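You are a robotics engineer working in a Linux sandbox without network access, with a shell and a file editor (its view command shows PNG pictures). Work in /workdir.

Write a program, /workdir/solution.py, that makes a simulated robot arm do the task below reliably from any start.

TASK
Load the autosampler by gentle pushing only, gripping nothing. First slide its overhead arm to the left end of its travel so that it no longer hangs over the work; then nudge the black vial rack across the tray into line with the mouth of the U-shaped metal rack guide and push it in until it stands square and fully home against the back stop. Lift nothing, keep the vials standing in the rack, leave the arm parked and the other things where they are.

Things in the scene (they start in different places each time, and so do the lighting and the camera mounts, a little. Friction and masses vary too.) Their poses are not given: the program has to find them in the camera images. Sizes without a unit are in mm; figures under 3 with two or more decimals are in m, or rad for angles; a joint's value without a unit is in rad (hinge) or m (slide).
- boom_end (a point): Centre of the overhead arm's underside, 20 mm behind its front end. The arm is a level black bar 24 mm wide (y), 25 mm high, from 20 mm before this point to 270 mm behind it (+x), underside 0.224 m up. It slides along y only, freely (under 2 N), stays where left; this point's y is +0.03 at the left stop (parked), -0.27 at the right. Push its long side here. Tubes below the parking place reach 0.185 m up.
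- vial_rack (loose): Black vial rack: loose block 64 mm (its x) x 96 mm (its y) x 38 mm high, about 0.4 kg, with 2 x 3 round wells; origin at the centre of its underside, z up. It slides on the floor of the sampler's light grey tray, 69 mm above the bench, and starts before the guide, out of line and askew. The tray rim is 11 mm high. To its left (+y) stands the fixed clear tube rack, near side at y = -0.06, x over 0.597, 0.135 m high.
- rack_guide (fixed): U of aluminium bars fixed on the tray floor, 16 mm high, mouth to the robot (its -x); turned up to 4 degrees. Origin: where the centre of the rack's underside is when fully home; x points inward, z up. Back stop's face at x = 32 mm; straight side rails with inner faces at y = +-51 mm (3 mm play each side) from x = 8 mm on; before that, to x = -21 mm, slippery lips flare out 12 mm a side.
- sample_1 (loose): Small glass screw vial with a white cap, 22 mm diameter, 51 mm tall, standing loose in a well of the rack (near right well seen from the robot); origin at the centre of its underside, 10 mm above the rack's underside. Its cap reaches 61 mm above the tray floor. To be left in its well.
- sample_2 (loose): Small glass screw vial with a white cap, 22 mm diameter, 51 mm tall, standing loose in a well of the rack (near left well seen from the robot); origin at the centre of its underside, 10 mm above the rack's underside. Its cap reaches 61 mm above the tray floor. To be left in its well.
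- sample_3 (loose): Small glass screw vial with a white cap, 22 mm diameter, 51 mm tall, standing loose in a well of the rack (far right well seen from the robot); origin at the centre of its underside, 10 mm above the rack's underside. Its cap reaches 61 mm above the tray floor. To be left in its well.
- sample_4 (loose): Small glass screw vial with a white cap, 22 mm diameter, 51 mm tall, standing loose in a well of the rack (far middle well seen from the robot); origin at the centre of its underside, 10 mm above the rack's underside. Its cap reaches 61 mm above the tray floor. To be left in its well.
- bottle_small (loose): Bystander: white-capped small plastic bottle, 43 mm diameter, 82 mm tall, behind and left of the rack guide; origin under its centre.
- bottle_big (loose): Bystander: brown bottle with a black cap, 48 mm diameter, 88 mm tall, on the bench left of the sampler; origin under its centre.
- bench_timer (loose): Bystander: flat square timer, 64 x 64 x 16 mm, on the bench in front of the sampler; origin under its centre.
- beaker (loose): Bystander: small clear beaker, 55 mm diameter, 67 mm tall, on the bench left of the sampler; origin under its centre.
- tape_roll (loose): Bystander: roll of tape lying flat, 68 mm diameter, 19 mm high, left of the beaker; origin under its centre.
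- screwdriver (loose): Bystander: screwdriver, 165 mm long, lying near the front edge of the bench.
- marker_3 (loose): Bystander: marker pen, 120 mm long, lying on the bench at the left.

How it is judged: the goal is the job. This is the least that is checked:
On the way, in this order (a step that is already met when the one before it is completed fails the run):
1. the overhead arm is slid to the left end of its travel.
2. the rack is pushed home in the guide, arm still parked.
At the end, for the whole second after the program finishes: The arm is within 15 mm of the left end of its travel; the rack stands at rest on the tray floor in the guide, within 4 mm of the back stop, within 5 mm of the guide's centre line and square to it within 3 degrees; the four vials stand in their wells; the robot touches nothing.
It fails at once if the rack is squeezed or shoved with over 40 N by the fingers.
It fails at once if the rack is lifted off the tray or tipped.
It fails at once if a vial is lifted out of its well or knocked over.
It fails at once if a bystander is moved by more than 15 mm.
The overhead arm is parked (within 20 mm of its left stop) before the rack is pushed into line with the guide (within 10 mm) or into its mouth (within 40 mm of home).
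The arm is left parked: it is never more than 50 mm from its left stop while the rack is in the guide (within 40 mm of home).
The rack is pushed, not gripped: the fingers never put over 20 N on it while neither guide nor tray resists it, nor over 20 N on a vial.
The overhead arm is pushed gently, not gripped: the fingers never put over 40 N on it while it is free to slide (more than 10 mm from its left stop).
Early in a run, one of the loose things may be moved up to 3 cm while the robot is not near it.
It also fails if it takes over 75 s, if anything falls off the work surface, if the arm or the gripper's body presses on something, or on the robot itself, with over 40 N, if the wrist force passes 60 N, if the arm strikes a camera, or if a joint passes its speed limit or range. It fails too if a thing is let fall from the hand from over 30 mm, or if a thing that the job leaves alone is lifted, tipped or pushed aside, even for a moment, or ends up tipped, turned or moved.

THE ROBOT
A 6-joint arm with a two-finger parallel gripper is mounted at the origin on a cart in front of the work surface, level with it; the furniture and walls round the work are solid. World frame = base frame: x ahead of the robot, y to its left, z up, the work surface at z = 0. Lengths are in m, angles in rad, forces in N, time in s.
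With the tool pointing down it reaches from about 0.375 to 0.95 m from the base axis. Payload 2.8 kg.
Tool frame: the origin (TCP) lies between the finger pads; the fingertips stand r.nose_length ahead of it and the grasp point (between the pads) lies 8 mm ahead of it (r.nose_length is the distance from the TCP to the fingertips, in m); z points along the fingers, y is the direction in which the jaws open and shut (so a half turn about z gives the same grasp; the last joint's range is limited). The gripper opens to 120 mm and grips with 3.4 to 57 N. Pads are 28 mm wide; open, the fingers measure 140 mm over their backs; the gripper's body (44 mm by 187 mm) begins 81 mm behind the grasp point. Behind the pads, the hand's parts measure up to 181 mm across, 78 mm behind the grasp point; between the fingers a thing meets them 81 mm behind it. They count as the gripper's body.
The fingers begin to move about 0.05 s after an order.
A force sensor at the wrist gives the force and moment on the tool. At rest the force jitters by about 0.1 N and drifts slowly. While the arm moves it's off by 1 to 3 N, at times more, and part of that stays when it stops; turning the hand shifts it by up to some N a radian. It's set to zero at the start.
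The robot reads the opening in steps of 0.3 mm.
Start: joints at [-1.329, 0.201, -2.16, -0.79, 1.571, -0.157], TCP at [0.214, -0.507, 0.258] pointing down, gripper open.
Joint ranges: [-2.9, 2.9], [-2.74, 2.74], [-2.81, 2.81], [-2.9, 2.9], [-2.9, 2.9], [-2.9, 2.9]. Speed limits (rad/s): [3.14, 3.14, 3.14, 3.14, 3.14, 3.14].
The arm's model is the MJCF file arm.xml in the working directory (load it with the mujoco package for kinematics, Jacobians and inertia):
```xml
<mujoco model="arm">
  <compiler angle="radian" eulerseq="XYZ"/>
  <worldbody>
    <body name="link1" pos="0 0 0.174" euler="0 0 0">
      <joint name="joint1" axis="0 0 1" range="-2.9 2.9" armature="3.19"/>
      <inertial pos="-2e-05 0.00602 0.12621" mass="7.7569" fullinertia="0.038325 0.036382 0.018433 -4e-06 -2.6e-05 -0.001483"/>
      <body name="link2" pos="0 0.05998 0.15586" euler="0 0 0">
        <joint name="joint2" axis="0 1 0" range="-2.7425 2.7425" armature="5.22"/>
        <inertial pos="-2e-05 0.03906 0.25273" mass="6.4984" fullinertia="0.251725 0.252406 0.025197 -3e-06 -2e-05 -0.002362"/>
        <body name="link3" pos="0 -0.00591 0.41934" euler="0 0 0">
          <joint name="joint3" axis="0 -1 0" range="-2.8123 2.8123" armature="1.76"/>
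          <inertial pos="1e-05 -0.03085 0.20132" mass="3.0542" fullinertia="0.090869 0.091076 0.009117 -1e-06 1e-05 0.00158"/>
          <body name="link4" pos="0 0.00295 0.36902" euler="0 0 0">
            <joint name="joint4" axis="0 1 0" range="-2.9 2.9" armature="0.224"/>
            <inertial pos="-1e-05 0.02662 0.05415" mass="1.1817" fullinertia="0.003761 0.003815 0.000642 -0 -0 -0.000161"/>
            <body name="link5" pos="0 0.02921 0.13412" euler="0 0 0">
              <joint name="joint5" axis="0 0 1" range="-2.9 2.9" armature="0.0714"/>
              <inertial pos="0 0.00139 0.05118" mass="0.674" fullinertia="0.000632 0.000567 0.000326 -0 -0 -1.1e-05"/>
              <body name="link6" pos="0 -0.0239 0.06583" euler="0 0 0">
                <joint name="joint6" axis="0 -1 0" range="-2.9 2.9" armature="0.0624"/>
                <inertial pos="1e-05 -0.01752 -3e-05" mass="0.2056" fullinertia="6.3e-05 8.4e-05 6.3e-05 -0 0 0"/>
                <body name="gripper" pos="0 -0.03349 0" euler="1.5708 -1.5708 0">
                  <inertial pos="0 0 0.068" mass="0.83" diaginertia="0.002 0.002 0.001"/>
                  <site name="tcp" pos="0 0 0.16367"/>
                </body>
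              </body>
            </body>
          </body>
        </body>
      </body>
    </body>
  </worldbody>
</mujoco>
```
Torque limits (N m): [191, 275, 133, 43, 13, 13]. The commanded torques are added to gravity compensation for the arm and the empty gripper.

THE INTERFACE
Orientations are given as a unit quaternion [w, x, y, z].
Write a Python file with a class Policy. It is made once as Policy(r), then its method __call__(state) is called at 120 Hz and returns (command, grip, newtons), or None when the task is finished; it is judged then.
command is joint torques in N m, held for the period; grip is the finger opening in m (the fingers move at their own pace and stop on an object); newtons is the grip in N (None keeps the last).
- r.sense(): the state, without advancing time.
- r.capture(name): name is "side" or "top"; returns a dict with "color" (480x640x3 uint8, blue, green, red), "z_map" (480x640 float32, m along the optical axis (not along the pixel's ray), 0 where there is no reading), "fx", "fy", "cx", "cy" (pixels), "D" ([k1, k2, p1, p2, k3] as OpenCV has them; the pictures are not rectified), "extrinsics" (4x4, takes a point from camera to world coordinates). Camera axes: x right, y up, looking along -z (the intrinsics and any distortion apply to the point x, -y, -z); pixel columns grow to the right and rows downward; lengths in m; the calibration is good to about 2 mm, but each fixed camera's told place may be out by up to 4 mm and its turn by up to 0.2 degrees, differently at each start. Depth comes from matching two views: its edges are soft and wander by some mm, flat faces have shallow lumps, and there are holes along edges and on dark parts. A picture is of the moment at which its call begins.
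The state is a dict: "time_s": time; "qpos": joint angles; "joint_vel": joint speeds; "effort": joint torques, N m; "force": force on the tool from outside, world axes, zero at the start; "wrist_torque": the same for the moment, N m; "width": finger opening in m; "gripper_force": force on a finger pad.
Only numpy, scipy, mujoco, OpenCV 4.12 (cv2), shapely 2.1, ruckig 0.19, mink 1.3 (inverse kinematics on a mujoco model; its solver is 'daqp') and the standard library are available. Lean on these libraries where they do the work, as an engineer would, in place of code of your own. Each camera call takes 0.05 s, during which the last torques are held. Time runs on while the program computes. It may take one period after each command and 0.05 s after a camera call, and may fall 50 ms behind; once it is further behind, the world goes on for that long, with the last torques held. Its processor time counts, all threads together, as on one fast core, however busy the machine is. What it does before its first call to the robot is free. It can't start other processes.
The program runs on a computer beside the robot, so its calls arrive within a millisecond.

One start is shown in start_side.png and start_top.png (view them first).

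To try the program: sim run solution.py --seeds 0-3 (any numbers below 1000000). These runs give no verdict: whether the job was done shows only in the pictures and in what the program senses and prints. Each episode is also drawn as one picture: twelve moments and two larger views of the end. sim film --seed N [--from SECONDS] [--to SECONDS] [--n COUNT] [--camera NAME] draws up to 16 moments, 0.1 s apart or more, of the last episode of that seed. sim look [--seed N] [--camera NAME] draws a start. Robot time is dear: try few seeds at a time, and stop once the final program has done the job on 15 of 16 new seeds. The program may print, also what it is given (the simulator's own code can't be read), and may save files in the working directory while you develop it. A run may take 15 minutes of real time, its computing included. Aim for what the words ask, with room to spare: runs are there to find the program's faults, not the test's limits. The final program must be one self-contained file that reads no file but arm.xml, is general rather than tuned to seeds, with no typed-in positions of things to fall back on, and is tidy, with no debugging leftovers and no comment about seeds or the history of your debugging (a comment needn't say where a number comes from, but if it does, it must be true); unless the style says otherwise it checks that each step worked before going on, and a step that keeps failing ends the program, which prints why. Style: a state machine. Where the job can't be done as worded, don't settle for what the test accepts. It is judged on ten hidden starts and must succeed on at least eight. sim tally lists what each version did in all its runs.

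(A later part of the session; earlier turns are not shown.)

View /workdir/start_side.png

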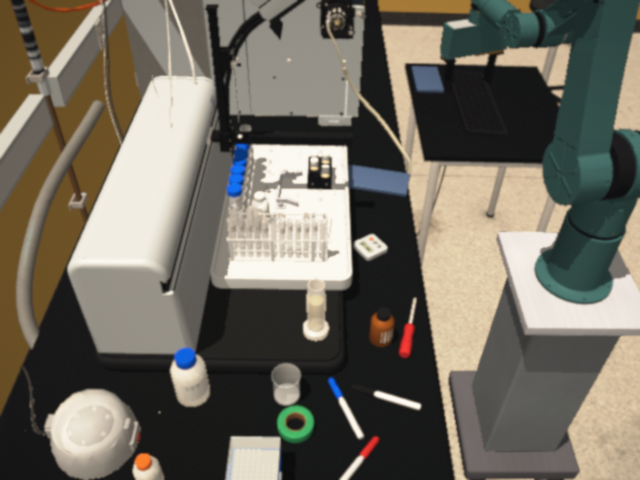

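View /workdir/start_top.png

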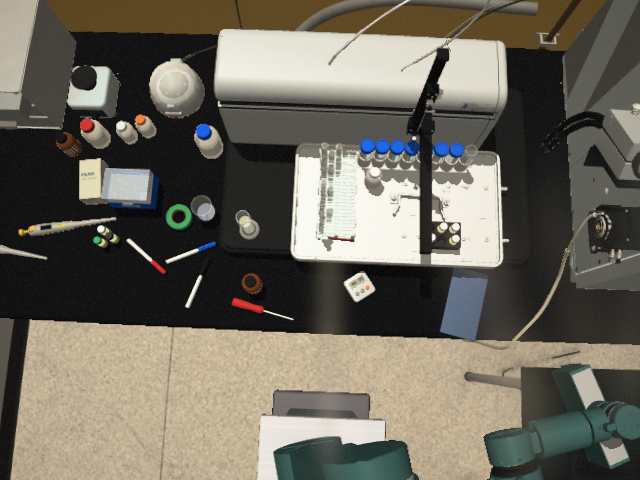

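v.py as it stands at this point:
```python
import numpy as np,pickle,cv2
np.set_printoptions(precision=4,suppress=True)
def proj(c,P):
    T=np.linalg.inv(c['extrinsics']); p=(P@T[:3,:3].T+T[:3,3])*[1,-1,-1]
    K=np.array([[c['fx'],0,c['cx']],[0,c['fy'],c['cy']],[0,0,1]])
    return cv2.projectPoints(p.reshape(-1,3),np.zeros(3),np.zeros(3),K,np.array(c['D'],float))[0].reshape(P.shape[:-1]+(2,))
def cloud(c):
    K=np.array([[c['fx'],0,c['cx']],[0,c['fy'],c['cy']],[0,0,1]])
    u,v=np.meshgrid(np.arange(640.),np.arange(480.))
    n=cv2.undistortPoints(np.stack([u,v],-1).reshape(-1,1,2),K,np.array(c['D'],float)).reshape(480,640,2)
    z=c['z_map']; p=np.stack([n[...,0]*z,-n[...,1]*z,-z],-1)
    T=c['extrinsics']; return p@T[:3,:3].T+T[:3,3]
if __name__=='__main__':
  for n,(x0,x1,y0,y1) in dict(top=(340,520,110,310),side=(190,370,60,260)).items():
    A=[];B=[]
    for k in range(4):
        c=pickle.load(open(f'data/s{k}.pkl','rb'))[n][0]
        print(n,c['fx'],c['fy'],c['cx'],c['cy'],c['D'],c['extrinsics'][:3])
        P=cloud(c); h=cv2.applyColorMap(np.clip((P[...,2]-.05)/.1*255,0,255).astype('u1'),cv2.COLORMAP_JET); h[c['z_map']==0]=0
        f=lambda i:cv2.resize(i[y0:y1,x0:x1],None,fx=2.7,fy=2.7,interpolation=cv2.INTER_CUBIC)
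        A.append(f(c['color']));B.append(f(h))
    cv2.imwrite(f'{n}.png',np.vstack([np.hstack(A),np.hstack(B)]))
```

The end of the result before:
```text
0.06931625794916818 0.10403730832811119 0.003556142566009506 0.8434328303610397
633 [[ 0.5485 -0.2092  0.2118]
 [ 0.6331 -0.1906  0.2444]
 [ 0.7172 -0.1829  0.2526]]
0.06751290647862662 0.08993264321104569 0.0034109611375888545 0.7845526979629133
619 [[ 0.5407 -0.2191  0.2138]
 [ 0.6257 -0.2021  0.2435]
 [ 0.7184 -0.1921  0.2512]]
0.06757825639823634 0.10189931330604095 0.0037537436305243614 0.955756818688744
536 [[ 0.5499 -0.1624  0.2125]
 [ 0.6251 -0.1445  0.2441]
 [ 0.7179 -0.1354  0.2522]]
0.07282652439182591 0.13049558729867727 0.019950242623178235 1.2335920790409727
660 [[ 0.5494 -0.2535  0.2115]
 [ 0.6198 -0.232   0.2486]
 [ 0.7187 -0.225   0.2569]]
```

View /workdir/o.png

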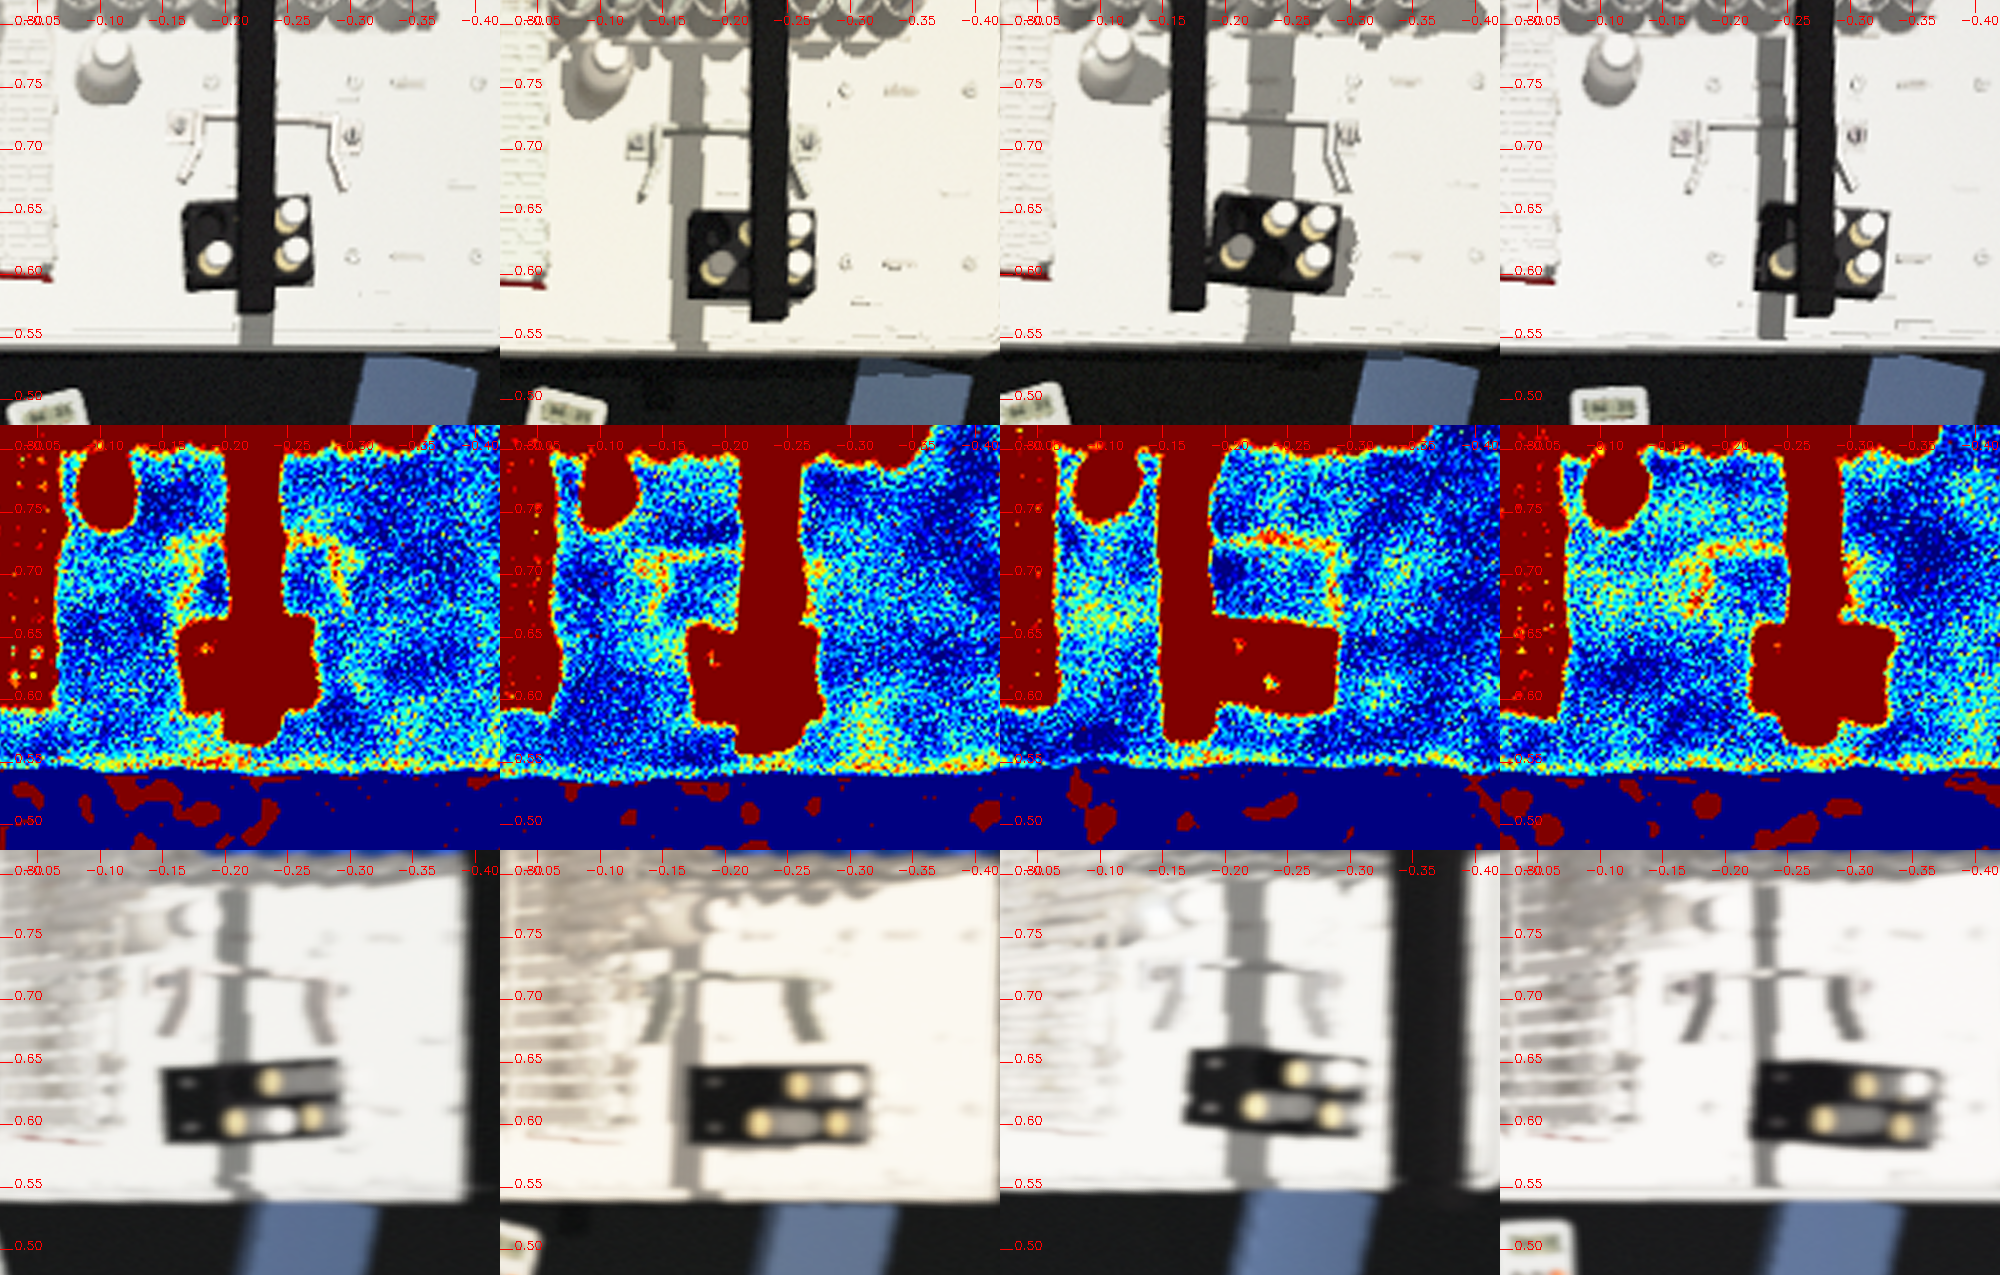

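```bash
cd /workdir; cat > h.py <<'E'
from v import *
import mujoco
d=pickle.load(open('data/s0.pkl','rb'))
H=np.zeros((250,350))-1
for n in d:
    c=d[n][0];P=cloud(c)[c['z_map']>0]
    i=((1.1-P[:,0])/.004).astype(int);j=((.5-P[:,1])/.004).astype(int);m=(i>=0)&(i<250)&(j>=0)&(j<350)
    np.maximum.at(H,(i[m],j[m]),P[m,2])
h=cv2.applyColorMap(np.clip(H/.5*255,0,255).astype('u1'),cv2.COLORMAP_JET);h[H<-.05]=0
h=cv2.resize(h,None,fx=3,fy=3,interpolation=0)
for x in np.arange(.2,1.1,.1): cv2.putText(h,'-%.1f'%x,(0,int((1.1-x)*750)+4),0,.5,(255,255,255))
for y in np.arange(-.8,.5,.1): cv2.putText(h,'|%.1f'%y,(int((.5-y)*750),740),0,.5,(255,255,255))
g=cv2.resize(d['side'][0]['color'][0:150,420:570],None,fx=5,fy=5,interpolation=cv2.INTER_CUBIC)
cv2.imwrite('o.png',np.hstack([h,g]))
m=mujoco.MjModel.from_xml_path('arm.xml');D=mujoco.MjData(m);D.qpos[:]=[-1.329, 0.201, -2.16, -0.79, 1.571, -0.157];mujoco.mj_forward(m,D);print(D.site_xpos,D.site_xmat.reshape(3,3),D.xpos)
E
python h.py
```

View /workdir/o.png

```text
[[ 0.2139 -0.5068  0.2575]] [[ 0.3883 -0.9215  0.0002]
 [-0.9215 -0.3883  0.0002]
 [-0.0002 -0.0002 -1.    ]] [[ 0.      0.      0.    ]
 [ 0.      0.      0.174 ]
 [ 0.0582  0.0144  0.3299]
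 [ 0.0725 -0.0683  0.7408]
 [ 0.1376 -0.3198  0.4786]
 [ 0.1981 -0.443   0.4785]
 [ 0.2138 -0.5069  0.4546]
 [ 0.2138 -0.5069  0.4211]]
```

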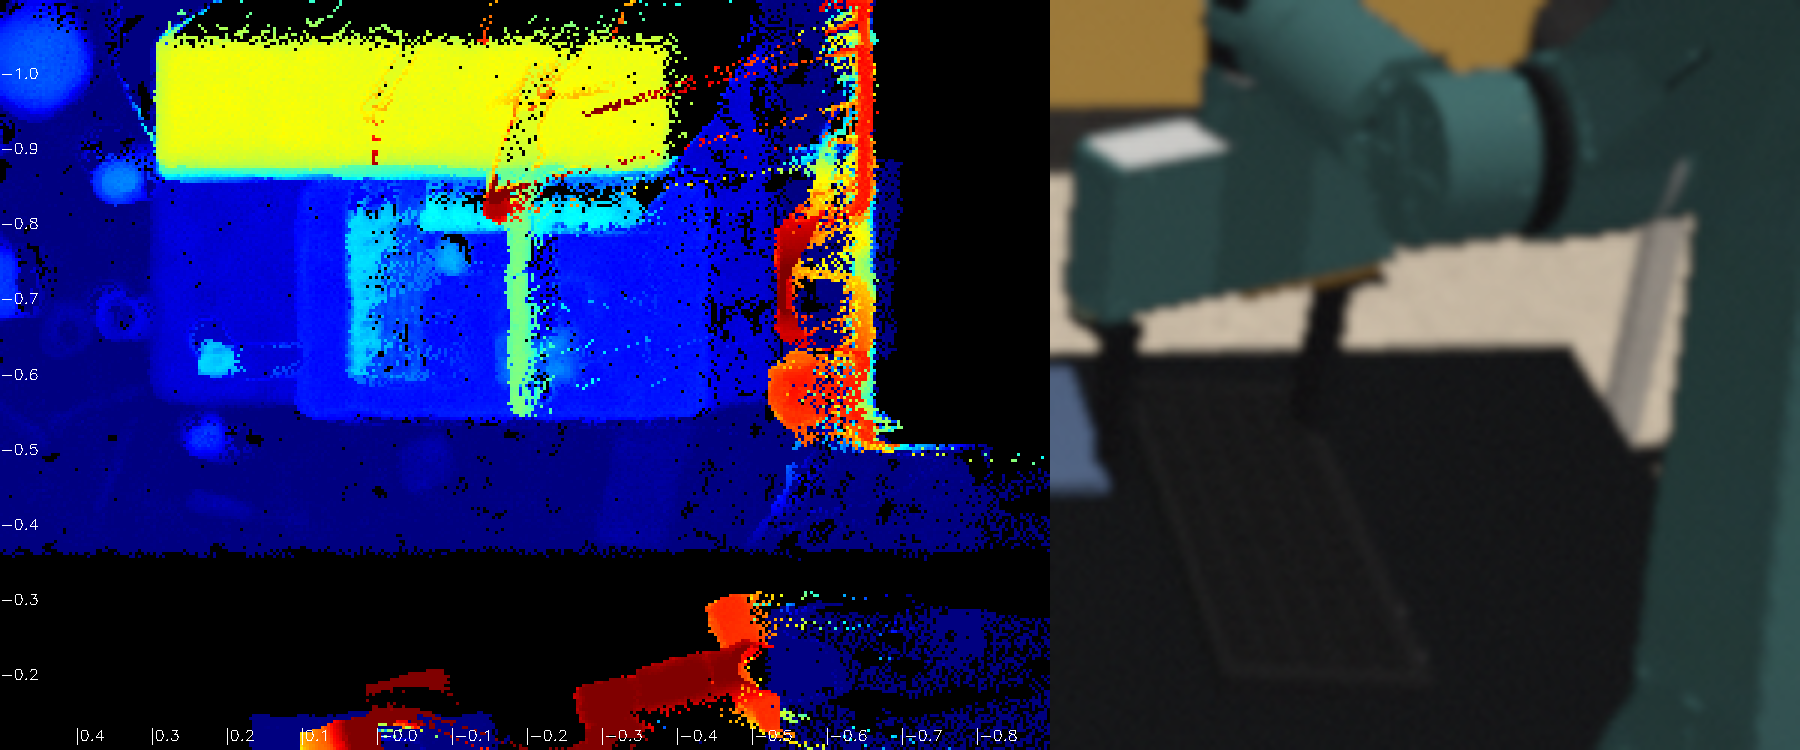

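```bash
cd /workdir; cat > arm_part.py <<'E'
# ---------------------------------------------------------------- motion

class Arm:
    """Straight-line moves of the downward-pointing hand under torque control.

    A pose is (x, y, z, yaw): the point midway between the fingertips, and the
    heading of the line along which the jaws open.
    """

    OMEGA = np.array([30.0, 30.0, 32.0, 40.0, 45.0, 45.0])   # servo bandwidth, rad/s
    INTEGRAL_RATE = 5.0
    INTEGRAL_LIMIT = np.array([8.0, 8.0, 6.0, 2.5, 1.5, 1.5])
    TORQUE_LIMIT = 0.8 * np.array([191.0, 275.0, 133.0, 43.0, 13.0, 13.0])

    def __init__(self, nose_length):
        self.nose = nose_length
        self.model = mujoco.MjModel.from_xml_path("arm.xml")
        self.model.opt.gravity[:] = 0.0
        self.data = mujoco.MjData(self.model)
        self.reference = mink.Configuration(self.model)
        self.task = mink.FrameTask("tcp", "site", position_cost=1.0, orientation_cost=0.5)
        self.limits = [mink.ConfigurationLimit(self.model)]
        self.mass = np.zeros((6, 6))
        self.integral = np.zeros(6)
        self.velocity = np.zeros(6)
        self.opening = None
        self.state = None
        self.target = None
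        self.force = np.zeros(3)

    def update(self, state):
        """Takes in the newest sensor readings."""
        self.state = state
        self.data.qpos[:] = state["qpos"]
        self.data.qvel[:] = state["joint_vel"]
        mujoco.mj_forward(self.model, self.data)
        mujoco.mj_fullM(self.model, self.mass, self.data.qM)
        self.force += 0.4 * (np.asarray(state["force"]) - self.force)
        if self.target is None:
            self.reference.update(np.array(state["qpos"]))
            self.target = self.pose
            self.opening = state["width"]

    @property
    def pose(self):
        axes = self.data.site_xmat[0].reshape(3, 3)
        tip = self.data.site_xpos[0] + self.nose * axes[:, 2]
        return np.array([*tip, np.arctan2(-axes[1, 1], -axes[0, 1])])

    def servo(self, pose):
        """The command for one period of tracking `pose`."""
        self.target = np.array(pose)
        c, s = np.cos(pose[3]), np.sin(pose[3])
        rotation = mink.SO3.from_matrix(np.array([[s, -c, 0], [-c, -s, 0], [0, 0, -1.0]]))
        tcp = self.target[:3] + [0, 0, self.nose]
        self.task.set_target(mink.SE3.from_rotation_and_translation(rotation, tcp))
        previous = self.reference.q
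        step = mink.solve_ik(self.reference, [self.task], DT, "daqp", damping=1e-6, limits=self.limits)
        step /= max(1.0, np.abs(step).max() / MAX_JOINT_SPEED)
        self.reference.integrate_inplace(step, DT)
        feedforward = np.clip((step - self.velocity) / DT, -10.0, 10.0)
        lag = 0.5 * (step + self.velocity) - self.data.qvel
        self.velocity = step

        root = self.OMEGA[:, None] * self.mass * self.OMEGA
        spring = root @ (previous - self.data.qpos)
        damper = 1.7 * np.sqrt(self.OMEGA) * (self.mass @ (np.sqrt(self.OMEGA) * lag))
        self.integral = np.clip(self.integral + self.INTEGRAL_RATE * DT * spring,
                                -self.INTEGRAL_LIMIT, self.INTEGRAL_LIMIT)
        torque = self.mass @ feedforward + self.data.qfrc_bias + spring + damper + self.integral
        return np.clip(torque, -self.TORQUE_LIMIT, self.TORQUE_LIMIT), self.opening, GRIP_FORCE

    def wait(self, seconds):
        for _ in range(round(seconds / DT)):
            yield self.servo(self.target)

    def move(self, goal, speed, guard=BUMP_FORCE):
        """Moves in a straight line; returns False if stopped by a force change over `guard`."""
        start, span = self.target, np.asarray(goal) - self.target
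        length = max(np.linalg.norm(span[:3]), abs(span[3]) * speed / TURN_SPEED, 1e-5)
        planner, now, then = ruckig.Ruckig(1, DT), ruckig.InputParameter(1), ruckig.OutputParameter(1)
        now.current_position, now.target_position = [0.0], [length]
        now.max_velocity, now.max_acceleration, now.max_jerk = [speed], [ACCELERATION], [JERK]
        baseline, free, result = self.force.copy(), True, ruckig.Result.Working
        while result == ruckig.Result.Working:
            if free and np.linalg.norm(self.force - baseline) > guard:
                free = False
                now.control_interface = ruckig.ControlInterface.Velocity
                now.max_acceleration, now.max_jerk = [3 * ACCELERATION], [20 * JERK]
            result = planner.update(now, then)
            then.pass_to_input(now)
            yield self.servo(start + span * then.new_position[0] / length)
        return free
E
cat > t1.py <<'E'
import numpy as np, mujoco, mink, ruckig, cv2, pickle, glob, time
DT=1/120; MAX_JOINT_SPEED=2.0; GRIP_FORCE=10.; BUMP_FORCE=15.; TURN_SPEED=1.2; ACCELERATION=0.8; JERK=6.
np.set_printoptions(precision=4,suppress=True)
E
cat arm_part.py >> t1.py; sed -n '/^def cloud/,/T=c/p' v.py >> t1.py; cat >> t1.py <<'E'
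class Policy:
    def __init__(s,r):
        s.r=r; s.a=Arm(r.nose_length); s.g=s.run(); s.log=[]
    def __call__(s,st):
        t=time.process_time(); s.a.update(st); o=next(s.g,None)
        s.log.append(np.r_[st['time_s'],s.a.pose,s.a.target,st['force'],time.process_time()-t,s.a.integral]); return o
    def run(s):
        a=s.a; k=len(glob.glob('data/p*.pkl'))
        yield from a.wait(.2)
        c=s.r.capture('top');P=cloud(c); out={'pre':c,'pre_side':s.r.capture('side')}
        b=P[(c['z_map']>0)&(P[...,2]>.23)&(P[...,2]<.27)&(P[...,0]>.45)&(P[...,0]<.72)&(abs(P[...,1]+.12)<.2)]
        x=np.percentile(b[:,0],1)+.02;y=np.median(b[:,1]);print(k,x,y)
        a.opening=.008
        yield from a.wait(.1)
        print((yield from a.move([x,y-.055,.29,0],.35)))
        print((yield from a.move([x,y-.055,.212,0],.15)))
        print((yield from a.move([x,y-.02,.212,0],.04)))
        print((yield from a.move([x,-.008,.212,0],.10)))
        print((yield from a.move([x,.014,.212,0],.015,6)),a.pose,a.force)
        print((yield from a.move([x,-.03,.212,0],.1)))
        print((yield from a.move([x,-.03,.29,0],.2)))
        print((yield from a.move([.40,-.42,.29,0],.35)))
        yield from a.wait(.3)
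        out['top']=[]
        for i in range(4):
            out['top'].append(s.r.capture('top')); yield from a.wait(.05)
        out['side']=s.r.capture('side'); out['log']=np.array(s.log)
        pickle.dump(out,open(f'data/p{k}.pkl','wb'))
E
sim run t1.py --seeds 0; ls pics
python -c "
from v import *
L=pickle.load(open('data/p0.pkl','rb'))['log']
np.set_printoptions(linewidth=200,precision=2)
for l in L[::24]: print('%.2f'%l[0],l[1:4]*1000,(l[1:5]-l[5:9])*1000,l[9:12],'%.1f'%(l[12]*1000),l[13:])"
```

```text
seed 0: stopped at 0.00 s: the program stopped with an error, or used up its computing time (0.0 s)
  peaks (forces smoothed over 0.04 s; joint_speed as a share of its limit): {'wrist_N': 0.0, 'joint_speed': 0.0}
  printed:
    Traceback (most recent call last):
      File "/workdir/t1.py", line 107, in __call__
        t=time.process_time(); s.a.update(st); o=next(s.g,None)
                               ~~~~~~~~~~^^^^
      File "/workdir/t1.py", line 40, in update
        mujoco.mj_fullM(self.model, self.mass, self.data.qM)
        ~~~~~~~~~~~~~~~^^^^^^^^^^^^^^^^^^^^^^^^^^^^^^^^^^^^^
    TypeError: mj_fullM(): incompatible function arguments. The following argument types are supported:
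        1. (m: mujoco._structs.MjModel, d: mujoco._structs.MjData, dst: typing.Annotated[numpy.typing.NDArray[numpy.float64], "[m, n]", "flags.writeable", "flags.c_contiguous"]) -> None
    
    Invoked with: <mujoco._structs.MjModel object at 0x7fc9afb1f8b0>, array([[0., 0., 0., 0., 0., 0.],
           [0., 0., 0., 0., 0., 0.],
           [0., 0., 0., 0., 0., 0.],
           [0., 0., 0., 0., 0., 0.],
           [0., 0., 0., 0., 0., 0.],
           [0., 0., 0., 0., 0., 0.]]), array([ 4.2327,  7.0738, -0.2072,  2.7213, -0.551 , -0.0845,  0.3119,
           -0.2203,  0.2058,  0.0101,  0.0872, -0.    ,  0.    , -0.    ,
            0.0603,  0.0635,  0.    , -0.    ,  0.    ,  0.    , -0.0011])
1 run
Traceback (most recent call last):
  File "<string>", line 3, in <module>
    L=pickle.load(open('data/p0.pkl','rb'))['log']
                  ~~~~^^^^^^^^^^^^^^^^^^^^
FileNotFoundError: [Errno 2] No such file or directory: 'data/p0.pkl'
```

```bash
cd /workdir; sed -i 's/mj_fullM(self.model, self.mass, self.data.qM)/mj_fullM(self.model, self.data, self.mass)/' t1.py arm_part.py
cat > loc.py <<'E'
from t1 import *
m=mujoco.MjModel.from_xml_path('arm.xml');m.opt.gravity[:]=0;m.opt.timestep=DT/4;m.dof_frictionloss[:]=[2,2,1.5,.4,.2,.2];d=mujoco.MjData(m);d.qpos[:]=[-1.329, 0.201, -2.16, -0.79, 1.571, -0.157]
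a=Arm(.019)
def g():
    yield from a.wait(.2)
    yield from a.move([.56,-.25,.29,0],.35)
    yield from a.move([.56,-.25,.09,1.57],.2)
    yield from a.wait(.5)
G=g();i=0;last=np.zeros(6)
while 1:
    a.update(dict(qpos=d.qpos.copy(),joint_vel=d.qvel.copy(),force=np.zeros(3),width=.12));o=next(G,None)
    if o is None:break
    d.qfrc_applied[:]=last;mujoco.mj_step(m,d,2);last=o[0];d.qfrc_applied[:]=last;mujoco.mj_step(m,d,2);i+=1
    if i%20==0:print(a.pose,(a.pose-a.target)*1e3,o[0])
E
python loc.py
```

```text
[ 0.2139 -0.5068  0.2385  0.3989] [0.0191 0.0017 0.0017 0.0674] [-0.0641  0.0088  0.1188  0.0568 -0.0203  0.0135]
[ 0.2153 -0.5061  0.2388  0.3978] [-0.4736 -0.6293  0.0732  1.148 ] [ 8.0884 -6.2636 -2.691   0.521   0.1     0.333 ]
[ 0.2305 -0.4947  0.241   0.38  ] [-1.2149 -1.0665 -0.0956  1.7391] [ 8.0756 -5.0194 -1.8793  0.4495  0.0828  0.3356]
[ 0.2633 -0.4702  0.2459  0.342 ] [-2.0726 -1.5911 -0.2808  2.5354] [ 7.168  -2.0832 -0.8253  0.4615  0.0581  0.3132]
[ 0.3085 -0.4363  0.2524  0.2897] [-2.4457 -1.5541 -0.5569  2.736 ] [ 2.2945  0.9567  3.5833  0.4219 -0.0074  0.2065]
[ 0.355  -0.4019  0.2593  0.236 ] [-2.458  -1.5768 -0.5397  2.6671] [ 1.8806  1.1218  2.559   0.4187 -0.0095  0.1994]
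[ 0.4016 -0.3674  0.2666  0.1824] [-2.4164 -1.6528 -0.2113  2.6496] [ 1.6206  5.1392  2.5356  0.4214 -0.0058  0.1939]
[ 0.4481 -0.3329  0.2734  0.1288] [-2.3642 -1.6999 -0.2946  2.6695] [ 1.412   4.6925  2.5138  0.4236 -0.004   0.1892]
[ 0.4946 -0.2985  0.2803  0.0754] [-2.265  -1.6556 -0.3207  2.6102] [-1.3147  2.9883  1.4617  0.4107 -0.0431  0.1276]
[ 0.5334 -0.2697  0.286   0.0306] [-1.5453 -1.1396 -0.2252  1.7189] [-3.6802 -0.6786 -0.5278  0.3689 -0.0801  0.0677]
[ 0.555  -0.2537  0.2893  0.0058] [-0.6384 -0.4628 -0.0918  0.6979] [-3.3635 -1.8663 -1.065   0.3524 -0.0801  0.0755]
[ 0.56 -0.25  0.29 -0.  ] [-0.0289 -0.0115 -0.0021 -0.0277] [ 1.5369  1.6437  1.2646  0.381  -0.0035  0.1845]
[ 0.5601 -0.25    0.288   0.0148] [ 0.0689  0.0388  0.559  -5.4241] [ 1.496   9.1343 -4.5118 -0.5561 -0.0075 -0.5195]
[ 0.5601 -0.2499  0.2719  0.142 ] [ 0.072   0.081   1.1984 -9.8081] [ 0.7823  6.3077 -2.3915 -0.4681 -0.0178 -0.3512]
[ 0.5601 -0.2499  0.2467  0.3398] [  0.0619   0.0978   1.3179 -10.24  ] [ 0.0953  2.9844 -1.239  -0.3956 -0.0209 -0.1998]
[ 0.56   -0.2499  0.2212  0.54  ] [ 0.0456  0.0909  1.2926 -9.9602] [-0.5488  2.8473 -1.2165 -0.3954 -0.0159 -0.1996]
[ 0.56   -0.2499  0.1957  0.7401] [ 0.0282  0.0672  1.2792 -9.8906] [-1.0001  2.7873 -1.2138 -0.3925 -0.005  -0.1999]
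[ 0.56   -0.25    0.1703  0.9401] [ 0.0119  0.0361  1.2758 -9.9098] [-1.2192  2.7113 -1.2088 -0.3889  0.0083 -0.2   ]
[ 0.56   -0.25    0.1448  1.14  ] [-0.0021  0.0061  1.2749 -9.9605] [-1.2105  2.6207 -1.204  -0.3849  0.0198 -0.2   ]
[ 0.56   -0.25    0.1193  1.34  ] [ -0.0122  -0.0174   1.274  -10.0121] [-1.0104  2.391  -1.1888 -0.3791  0.0266 -0.1958]
[ 0.56   -0.25    0.0973  1.5122] [-0.0174 -0.032   0.7532 -6.037 ] [-0.4835 -8.1704 -0.6953 -0.3001  0.0272  0.0943]
[ 0.56   -0.25    0.0901  1.569 ] [-0.0254 -0.0329  0.0859 -0.5338] [-0.2676 -1.2625 -1.1125 -0.3676  0.0219 -0.1022]
[ 0.5599 -0.25    0.0899  1.5703] [-0.0558 -0.0104 -0.0511  0.2538] [ 0.0114  1.8441 -0.9229 -0.3366  0.0125 -0.147 ]
[ 0.56   -0.25    0.0899  1.5706] [-0.0485 -0.0051 -0.0548  0.569 ] [ 0.2976  1.1981 -0.4599 -0.2085  0.0016 -0.0573]
[ 0.56   -0.25    0.0899  1.5707] [-0.0384  0.0015 -0.0546  0.6564] [ 0.486   0.512  -0.0067 -0.0684 -0.0084  0.0215]
```

```bash
cd /workdir; sim run t1.py --seeds 0; ls pics
python -c "
from v import *
L=pickle.load(open('data/p0.pkl','rb'))['log']
np.set_printoptions(linewidth=200,precision=2)
for l in L[::24]: print('%.2f'%l[0],l[1:4]*1000,(l[1:5]-l[5:9])*1000,l[9:12],'%.1f'%(l[12]*1000),l[13:])"
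```

```text
seed 0: ran (12.62 s)
  peaks (forces smoothed over 0.04 s; joint_speed as a share of its limit): {'wrist_N': 7.03, 'joint_speed': 0.4}
  printed:
    0 0.5680160356672856 -0.19035186590894523
    True
    True
    True
    True
    False [ 0.5683  0.0035  0.2116 -0.0014] [ 2.1634 -7.0585 -1.9264]
    True
    True
    True
seed 0 drawn, picture: /workdir/pics/film_6_0.png
1 run
film_6_0.png
0.00 [ 212.52 -502.47  232.37] [0. 0. 0. 0.] [0. 0. 0.] 0.0 [0. 0. 0. 0. 0. 0.]
0.20 [ 212.78 -502.65  232.53] [ 0.26 -0.18  0.16  0.27] [-0.18  0.41 -0.27] 91.3 [ 0.21 -2.6  -3.26 -1.03 -0.    0.  ]
0.50 [ 212.55 -502.57  232.3 ] [-0.99 -0.84 -0.24  1.25] [-0.71 -0.33 -0.28] 0.0 [ 1.29 -5.87 -4.82 -1.39  0.02  0.05]
0.70 [ 230.21 -491.15  235.69] [-1.55 -2.6   0.2   3.56] [-1.74 -0.55 -0.51] 0.0 [ 8.   -8.   -6.   -0.63  0.23  0.61]
0.90 [ 273.03 -459.79  242.25] [-2.37 -2.8  -0.32  3.46] [-1.01 -0.65 -0.7 ] 0.0 [ 8.   -8.   -6.    1.93  0.37  0.92]
1.10 [ 327.76 -417.21  249.03] [-3.67 -0.75 -2.62  2.03] [-0.22  0.62 -1.41] 0.0 [ 8.   -8.   -2.28  2.5   0.46  1.08]
1.30 [ 384.37 -377.53  259.64] [-3.3  -1.74 -1.13  1.37] [-1.1  -0.08 -1.23] 0.0 [ 8.   -8.    6.    2.5   0.57  1.13]
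1.50 [ 440.57 -337.01  269.75] [-3.34 -1.89 -0.13  1.09] [ 0.22  1.05 -0.97] 0.7 [8.   7.79 6.   2.5  0.7  1.14]
1.70 [ 497.12 -296.61  279.11] [-2.96 -2.12  0.12  1.15] [ 0.44 -0.03 -0.34] 0.6 [8.   8.   6.   2.5  0.82 1.14]
1.90 [ 543.89 -262.84  286.78] [-1.9  -1.42  0.38 -0.28] [1.47 0.24 0.03] 0.0 [8.   8.   6.   2.5  0.86 1.09]
2.10 [ 565.66 -247.02  290.27] [-0.72 -0.49  0.54 -1.47] [0.93 0.32 0.12] 0.0 [8.   8.   6.   2.5  0.89 0.97]
2.30 [ 567.65 -245.57  290.45] [-0.37 -0.22  0.74 -1.55] [-0.02  0.32 -0.14] 0.0 [8.   8.   6.   2.5  0.94 0.84]
2.50 [ 567.01 -245.12  275.38] [-1.01  0.23  1.47 -1.47] [ 0.01  0.03 -0.3 ] 0.0 [ 8.    8.   -1.54 -0.11  0.99  0.72]
2.70 [ 567.47 -245.46  245.84] [-0.54 -0.11  1.78 -1.55] [ 0.25  0.65 -1.3 ] 0.0 [ 8.    8.   -6.   -2.49  1.04  0.59]
2.90 [ 567.38 -245.47  218.15] [-0.63 -0.12  0.93 -1.64] [ 0.7  -0.31 -1.48] 0.0 [ 8.    8.   -6.   -2.5   1.1   0.47]
3.10 [ 568.01 -245.49  212.9 ] [-0.01 -0.16  0.9  -1.56] [ 0.78  0.34 -0.44] 0.0 [ 8.    8.   -6.   -2.5   1.    0.35]
3.30 [ 568.37 -240.1   211.25] [ 0.35 -0.48 -0.75  2.43] [ 0.45 -0.19 -0.49] 0.0 [ 8.    5.03 -6.   -2.5   0.87  0.51]
3.50 [ 568.39 -232.28  211.65] [ 0.37 -0.66 -0.35  0.25] [ 0.65  0.09 -0.2 ] 0.0 [ 8.   -8.   -6.   -2.5   0.72  0.72]
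3.70 [ 568.27 -224.12  211.49] [ 0.25 -0.5  -0.51 -0.25] [ 0.39 -0.18 -0.32] 0.0 [ 8.   -8.   -6.   -2.5   0.57  0.78]
3.90 [ 568.27 -216.46  211.59] [ 0.25 -0.84 -0.41 -0.78] [ 0.7  -1.27 -0.35] 0.0 [ 8.   -8.   -6.   -2.5   0.47  0.79]
4.10 [ 568.26 -210.46  211.43] [ 0.24 -0.11 -0.57 -0.51] [ 0.39  0.03 -0.44] 0.6 [ 8.   -8.   -6.   -2.5   0.34  0.79]
4.30 [ 568.19 -205.85  211.55] [ 0.17 -1.34 -0.45 -0.73] [ 1.29 -2.34 -0.74] 0.0 [ 8.   -8.   -6.   -2.5   0.32  0.78]
4.50 [ 568.21 -186.2   211.51] [ 0.19 -1.27 -0.49 -0.5 ] [ 0.44 -0.8  -0.47] 0.0 [ 8.   -8.   -6.   -2.5   0.29  0.81]
4.70 [ 568.2  -166.15  211.51] [ 0.19 -1.22 -0.49 -0.59] [-0.03 -0.95  0.04] 0.0 [ 8.   -8.   -6.   -2.5   0.27  0.83]
4.90 [ 568.2  -146.18  211.51] [ 0.18 -1.25 -0.49 -0.67] [ 0.47 -0.95 -0.07] 0.0 [ 8.   -8.   -6.   -2.5   0.25  0.83]
5.10 [ 568.2  -126.19  211.51] [ 0.19 -1.26 -0.49 -0.69] [-0.67 -0.69 -0.61] 0.0 [ 8.   -8.   -6.   -2.5   0.24  0.84]
5.30 [ 568.21 -106.15  211.53] [ 0.2  -1.23 -0.47 -0.69] [ 0.59 -0.76 -0.59] 0.0 [ 8.   -8.   -6.   -2.5   0.23  0.84]
5.50 [568.21 -86.16 211.51] [ 0.19 -1.23 -0.49 -0.72] [-0.55 -1.08 -0.24] 0.0 [ 8.   -8.   -6.   -2.5   0.22  0.84]
5.70 [568.21 -66.15 211.5 ] [ 0.2  -1.22 -0.5  -0.72] [-0.14 -0.81  0.2 ] 0.0 [ 8.   -8.   -6.   -2.5   0.21  0.84]
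5.90 [568.22 -46.14 211.51] [ 0.21 -1.21 -0.49 -0.74] [-0.17 -1.55  0.58] 0.2 [ 8.   -8.   -6.   -2.5   0.2   0.84]
6.10 [568.22 -26.15 211.5 ] [ 0.21 -1.22 -0.5  -0.76] [ 0.16 -0.23  0.42] 0.0 [ 8.   -8.   -6.   -2.5   0.19  0.84]
6.30 [568.28  -9.13 211.51] [ 0.26 -0.18 -0.49 -0.6 ] [ 0.02  0.51 -0.24] 0.0 [ 8.   -8.   -6.   -2.5   0.08  0.84]
6.50 [568.3   -7.52 211.48] [ 0.28 -0.27 -0.52 -0.42] [ 0.28 -0.24 -0.29] 0.5 [ 8.   -8.   -6.   -2.5  -0.06  0.81]
6.70 [568.29  -4.44 211.47] [ 0.28 -0.19 -0.53 -0.51] [ 0.55 -0.06 -0.14] 0.0 [ 8.   -8.   -6.   -2.5  -0.14  0.8 ]
6.90 [568.29  -1.55 211.46] [ 0.28 -0.3  -0.54 -0.53] [-0.24 -0.69  0.47] 0.0 [ 8.   -8.   -6.   -2.5  -0.21  0.79]
7.10 [568.28   1.43 211.45] [ 0.27 -0.32 -0.55 -0.53] [ 0.06 -0.23 -0.  ] 0.0 [ 8.   -8.   -6.   -2.5  -0.27  0.79]
7.30 [568.27   3.57 211.5 ] [ 0.25 -1.18 -0.5  -0.99] [ 0.8  -3.39 -0.75] 0.0 [ 8.   -8.   -6.   -2.5  -0.25  0.78]
7.50 [568.24   3.49 211.56] [ 0.23 -0.22 -0.44 -1.52] [ 1.84 -7.19 -1.67] 0.0 [ 7.74 -8.   -6.   -2.5   0.67  0.73]
7.70 [568.21 -11.54 211.46] [ 0.19  2.38 -0.54 -3.73] [ 0.32  0.54 -0.72] 0.0 [-4.82 -8.   -6.   -2.5   0.35 -0.25]
7.90 [567.62 -28.47 211.47] [-0.39  0.8  -0.53 -0.9 ] [ 0.34 -0.26 -0.24] 0.0 [-8.   -8.   -5.2  -2.5   0.09 -0.67]
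8.10 [567.46 -29.37 211.72] [-0.56  0.63 -1.55  0.17] [ 0.88  0.42 -0.97] 0.0 [-8.   -8.   -2.08 -2.48 -0.15 -0.75]
8.30 [568.49 -29.54 233.5 ] [ 0.47  0.46 -2.26  0.45] [ 0.68 -0.16 -1.77] 0.4 [-8.   -8.    5.38  1.04 -0.38 -0.77]
8.50 [568.24 -29.44 271.39] [ 0.22  0.56 -2.28  0.53] [ 0.43  0.28 -0.3 ] 0.0 [-8.   -8.    6.    2.5  -0.62 -0.78]
8.70 [568.24 -29.45 288.75] [ 0.22  0.55 -0.98  0.51] [ 0.57 -0.2   0.32] 0.5 [-8.   -8.    6.    2.5  -0.86 -0.78]
8.90 [568.   -31.5  289.95] [ 0.92  0.68 -0.05  0.87] [ 0.42  0.44 -0.65] 0.0 [-8.   -8.    5.86  2.5  -0.97 -0.8 ]
9.10 [557.63 -54.71 289.66] [ 1.1   1.96 -0.34  0.47] [ 0.15  0.73 -0.92] 0.0 [-8.   -8.   -3.29  2.23 -0.96 -0.84]
9.30 [ 533.97 -106.32  288.62] [ 0.31  3.42 -1.38  0.42] [ 0.17 -0.05 -1.28] 0.0 [-8.   -8.   -6.   -0.46 -0.95 -0.93]
9.50 [ 507.46 -170.83  289.56] [ 1.47  3.14 -0.44  1.16] [-0.18  0.09  0.02] 0.0 [-8.   -8.   -6.   -2.31 -0.89 -1.  ]
9.70 [ 479.44 -234.99  289.7 ] [ 1.15  3.28 -0.3   1.3 ] [ 0.93  0.14 -0.31] 0.0 [-8.   -8.   -5.96 -2.5  -0.84 -1.02]
9.90 [ 451.13 -298.82  289.94] [ 0.54  3.73 -0.06  1.16] [-0.45  0.8  -0.94] 0.4 [-8.    7.81  3.01 -2.44 -0.77 -1.02]
10.10 [ 425.3  -363.37  291.25] [1.72 1.88 1.25 1.14] [ 0.85 -0.74 -0.25] 0.0 [-8.    8.    6.   -0.59 -0.68 -1.01]
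10.30 [ 406.21 -405.75  290.68] [0.61 1.26 0.68 1.44] [ 0.24 -1.1   0.17] 0.0 [-8.    8.    6.    1.97 -0.53 -0.95]
10.50 [ 399.99 -419.38  290.43] [-0.06  0.5   0.43  1.43] [ 0.44  0.   -0.12] 0.9 [-8.    8.    6.    2.5  -0.36 -0.86]
10.70 [ 399.85 -419.71  290.39] [-0.15  0.29  0.39  1.06] [ 0.74  0.18 -0.3 ] 0.8 [-8.    8.    6.    2.5  -0.24 -0.79]
10.95 [ 399.85 -419.72  290.42] [-0.15  0.28  0.42  1.06] [ 0.47  0.16 -0.19] 0.0 [-8.    8.    6.    2.5  -0.11 -0.71]
```

View /workdir/pics/film_6_0.png

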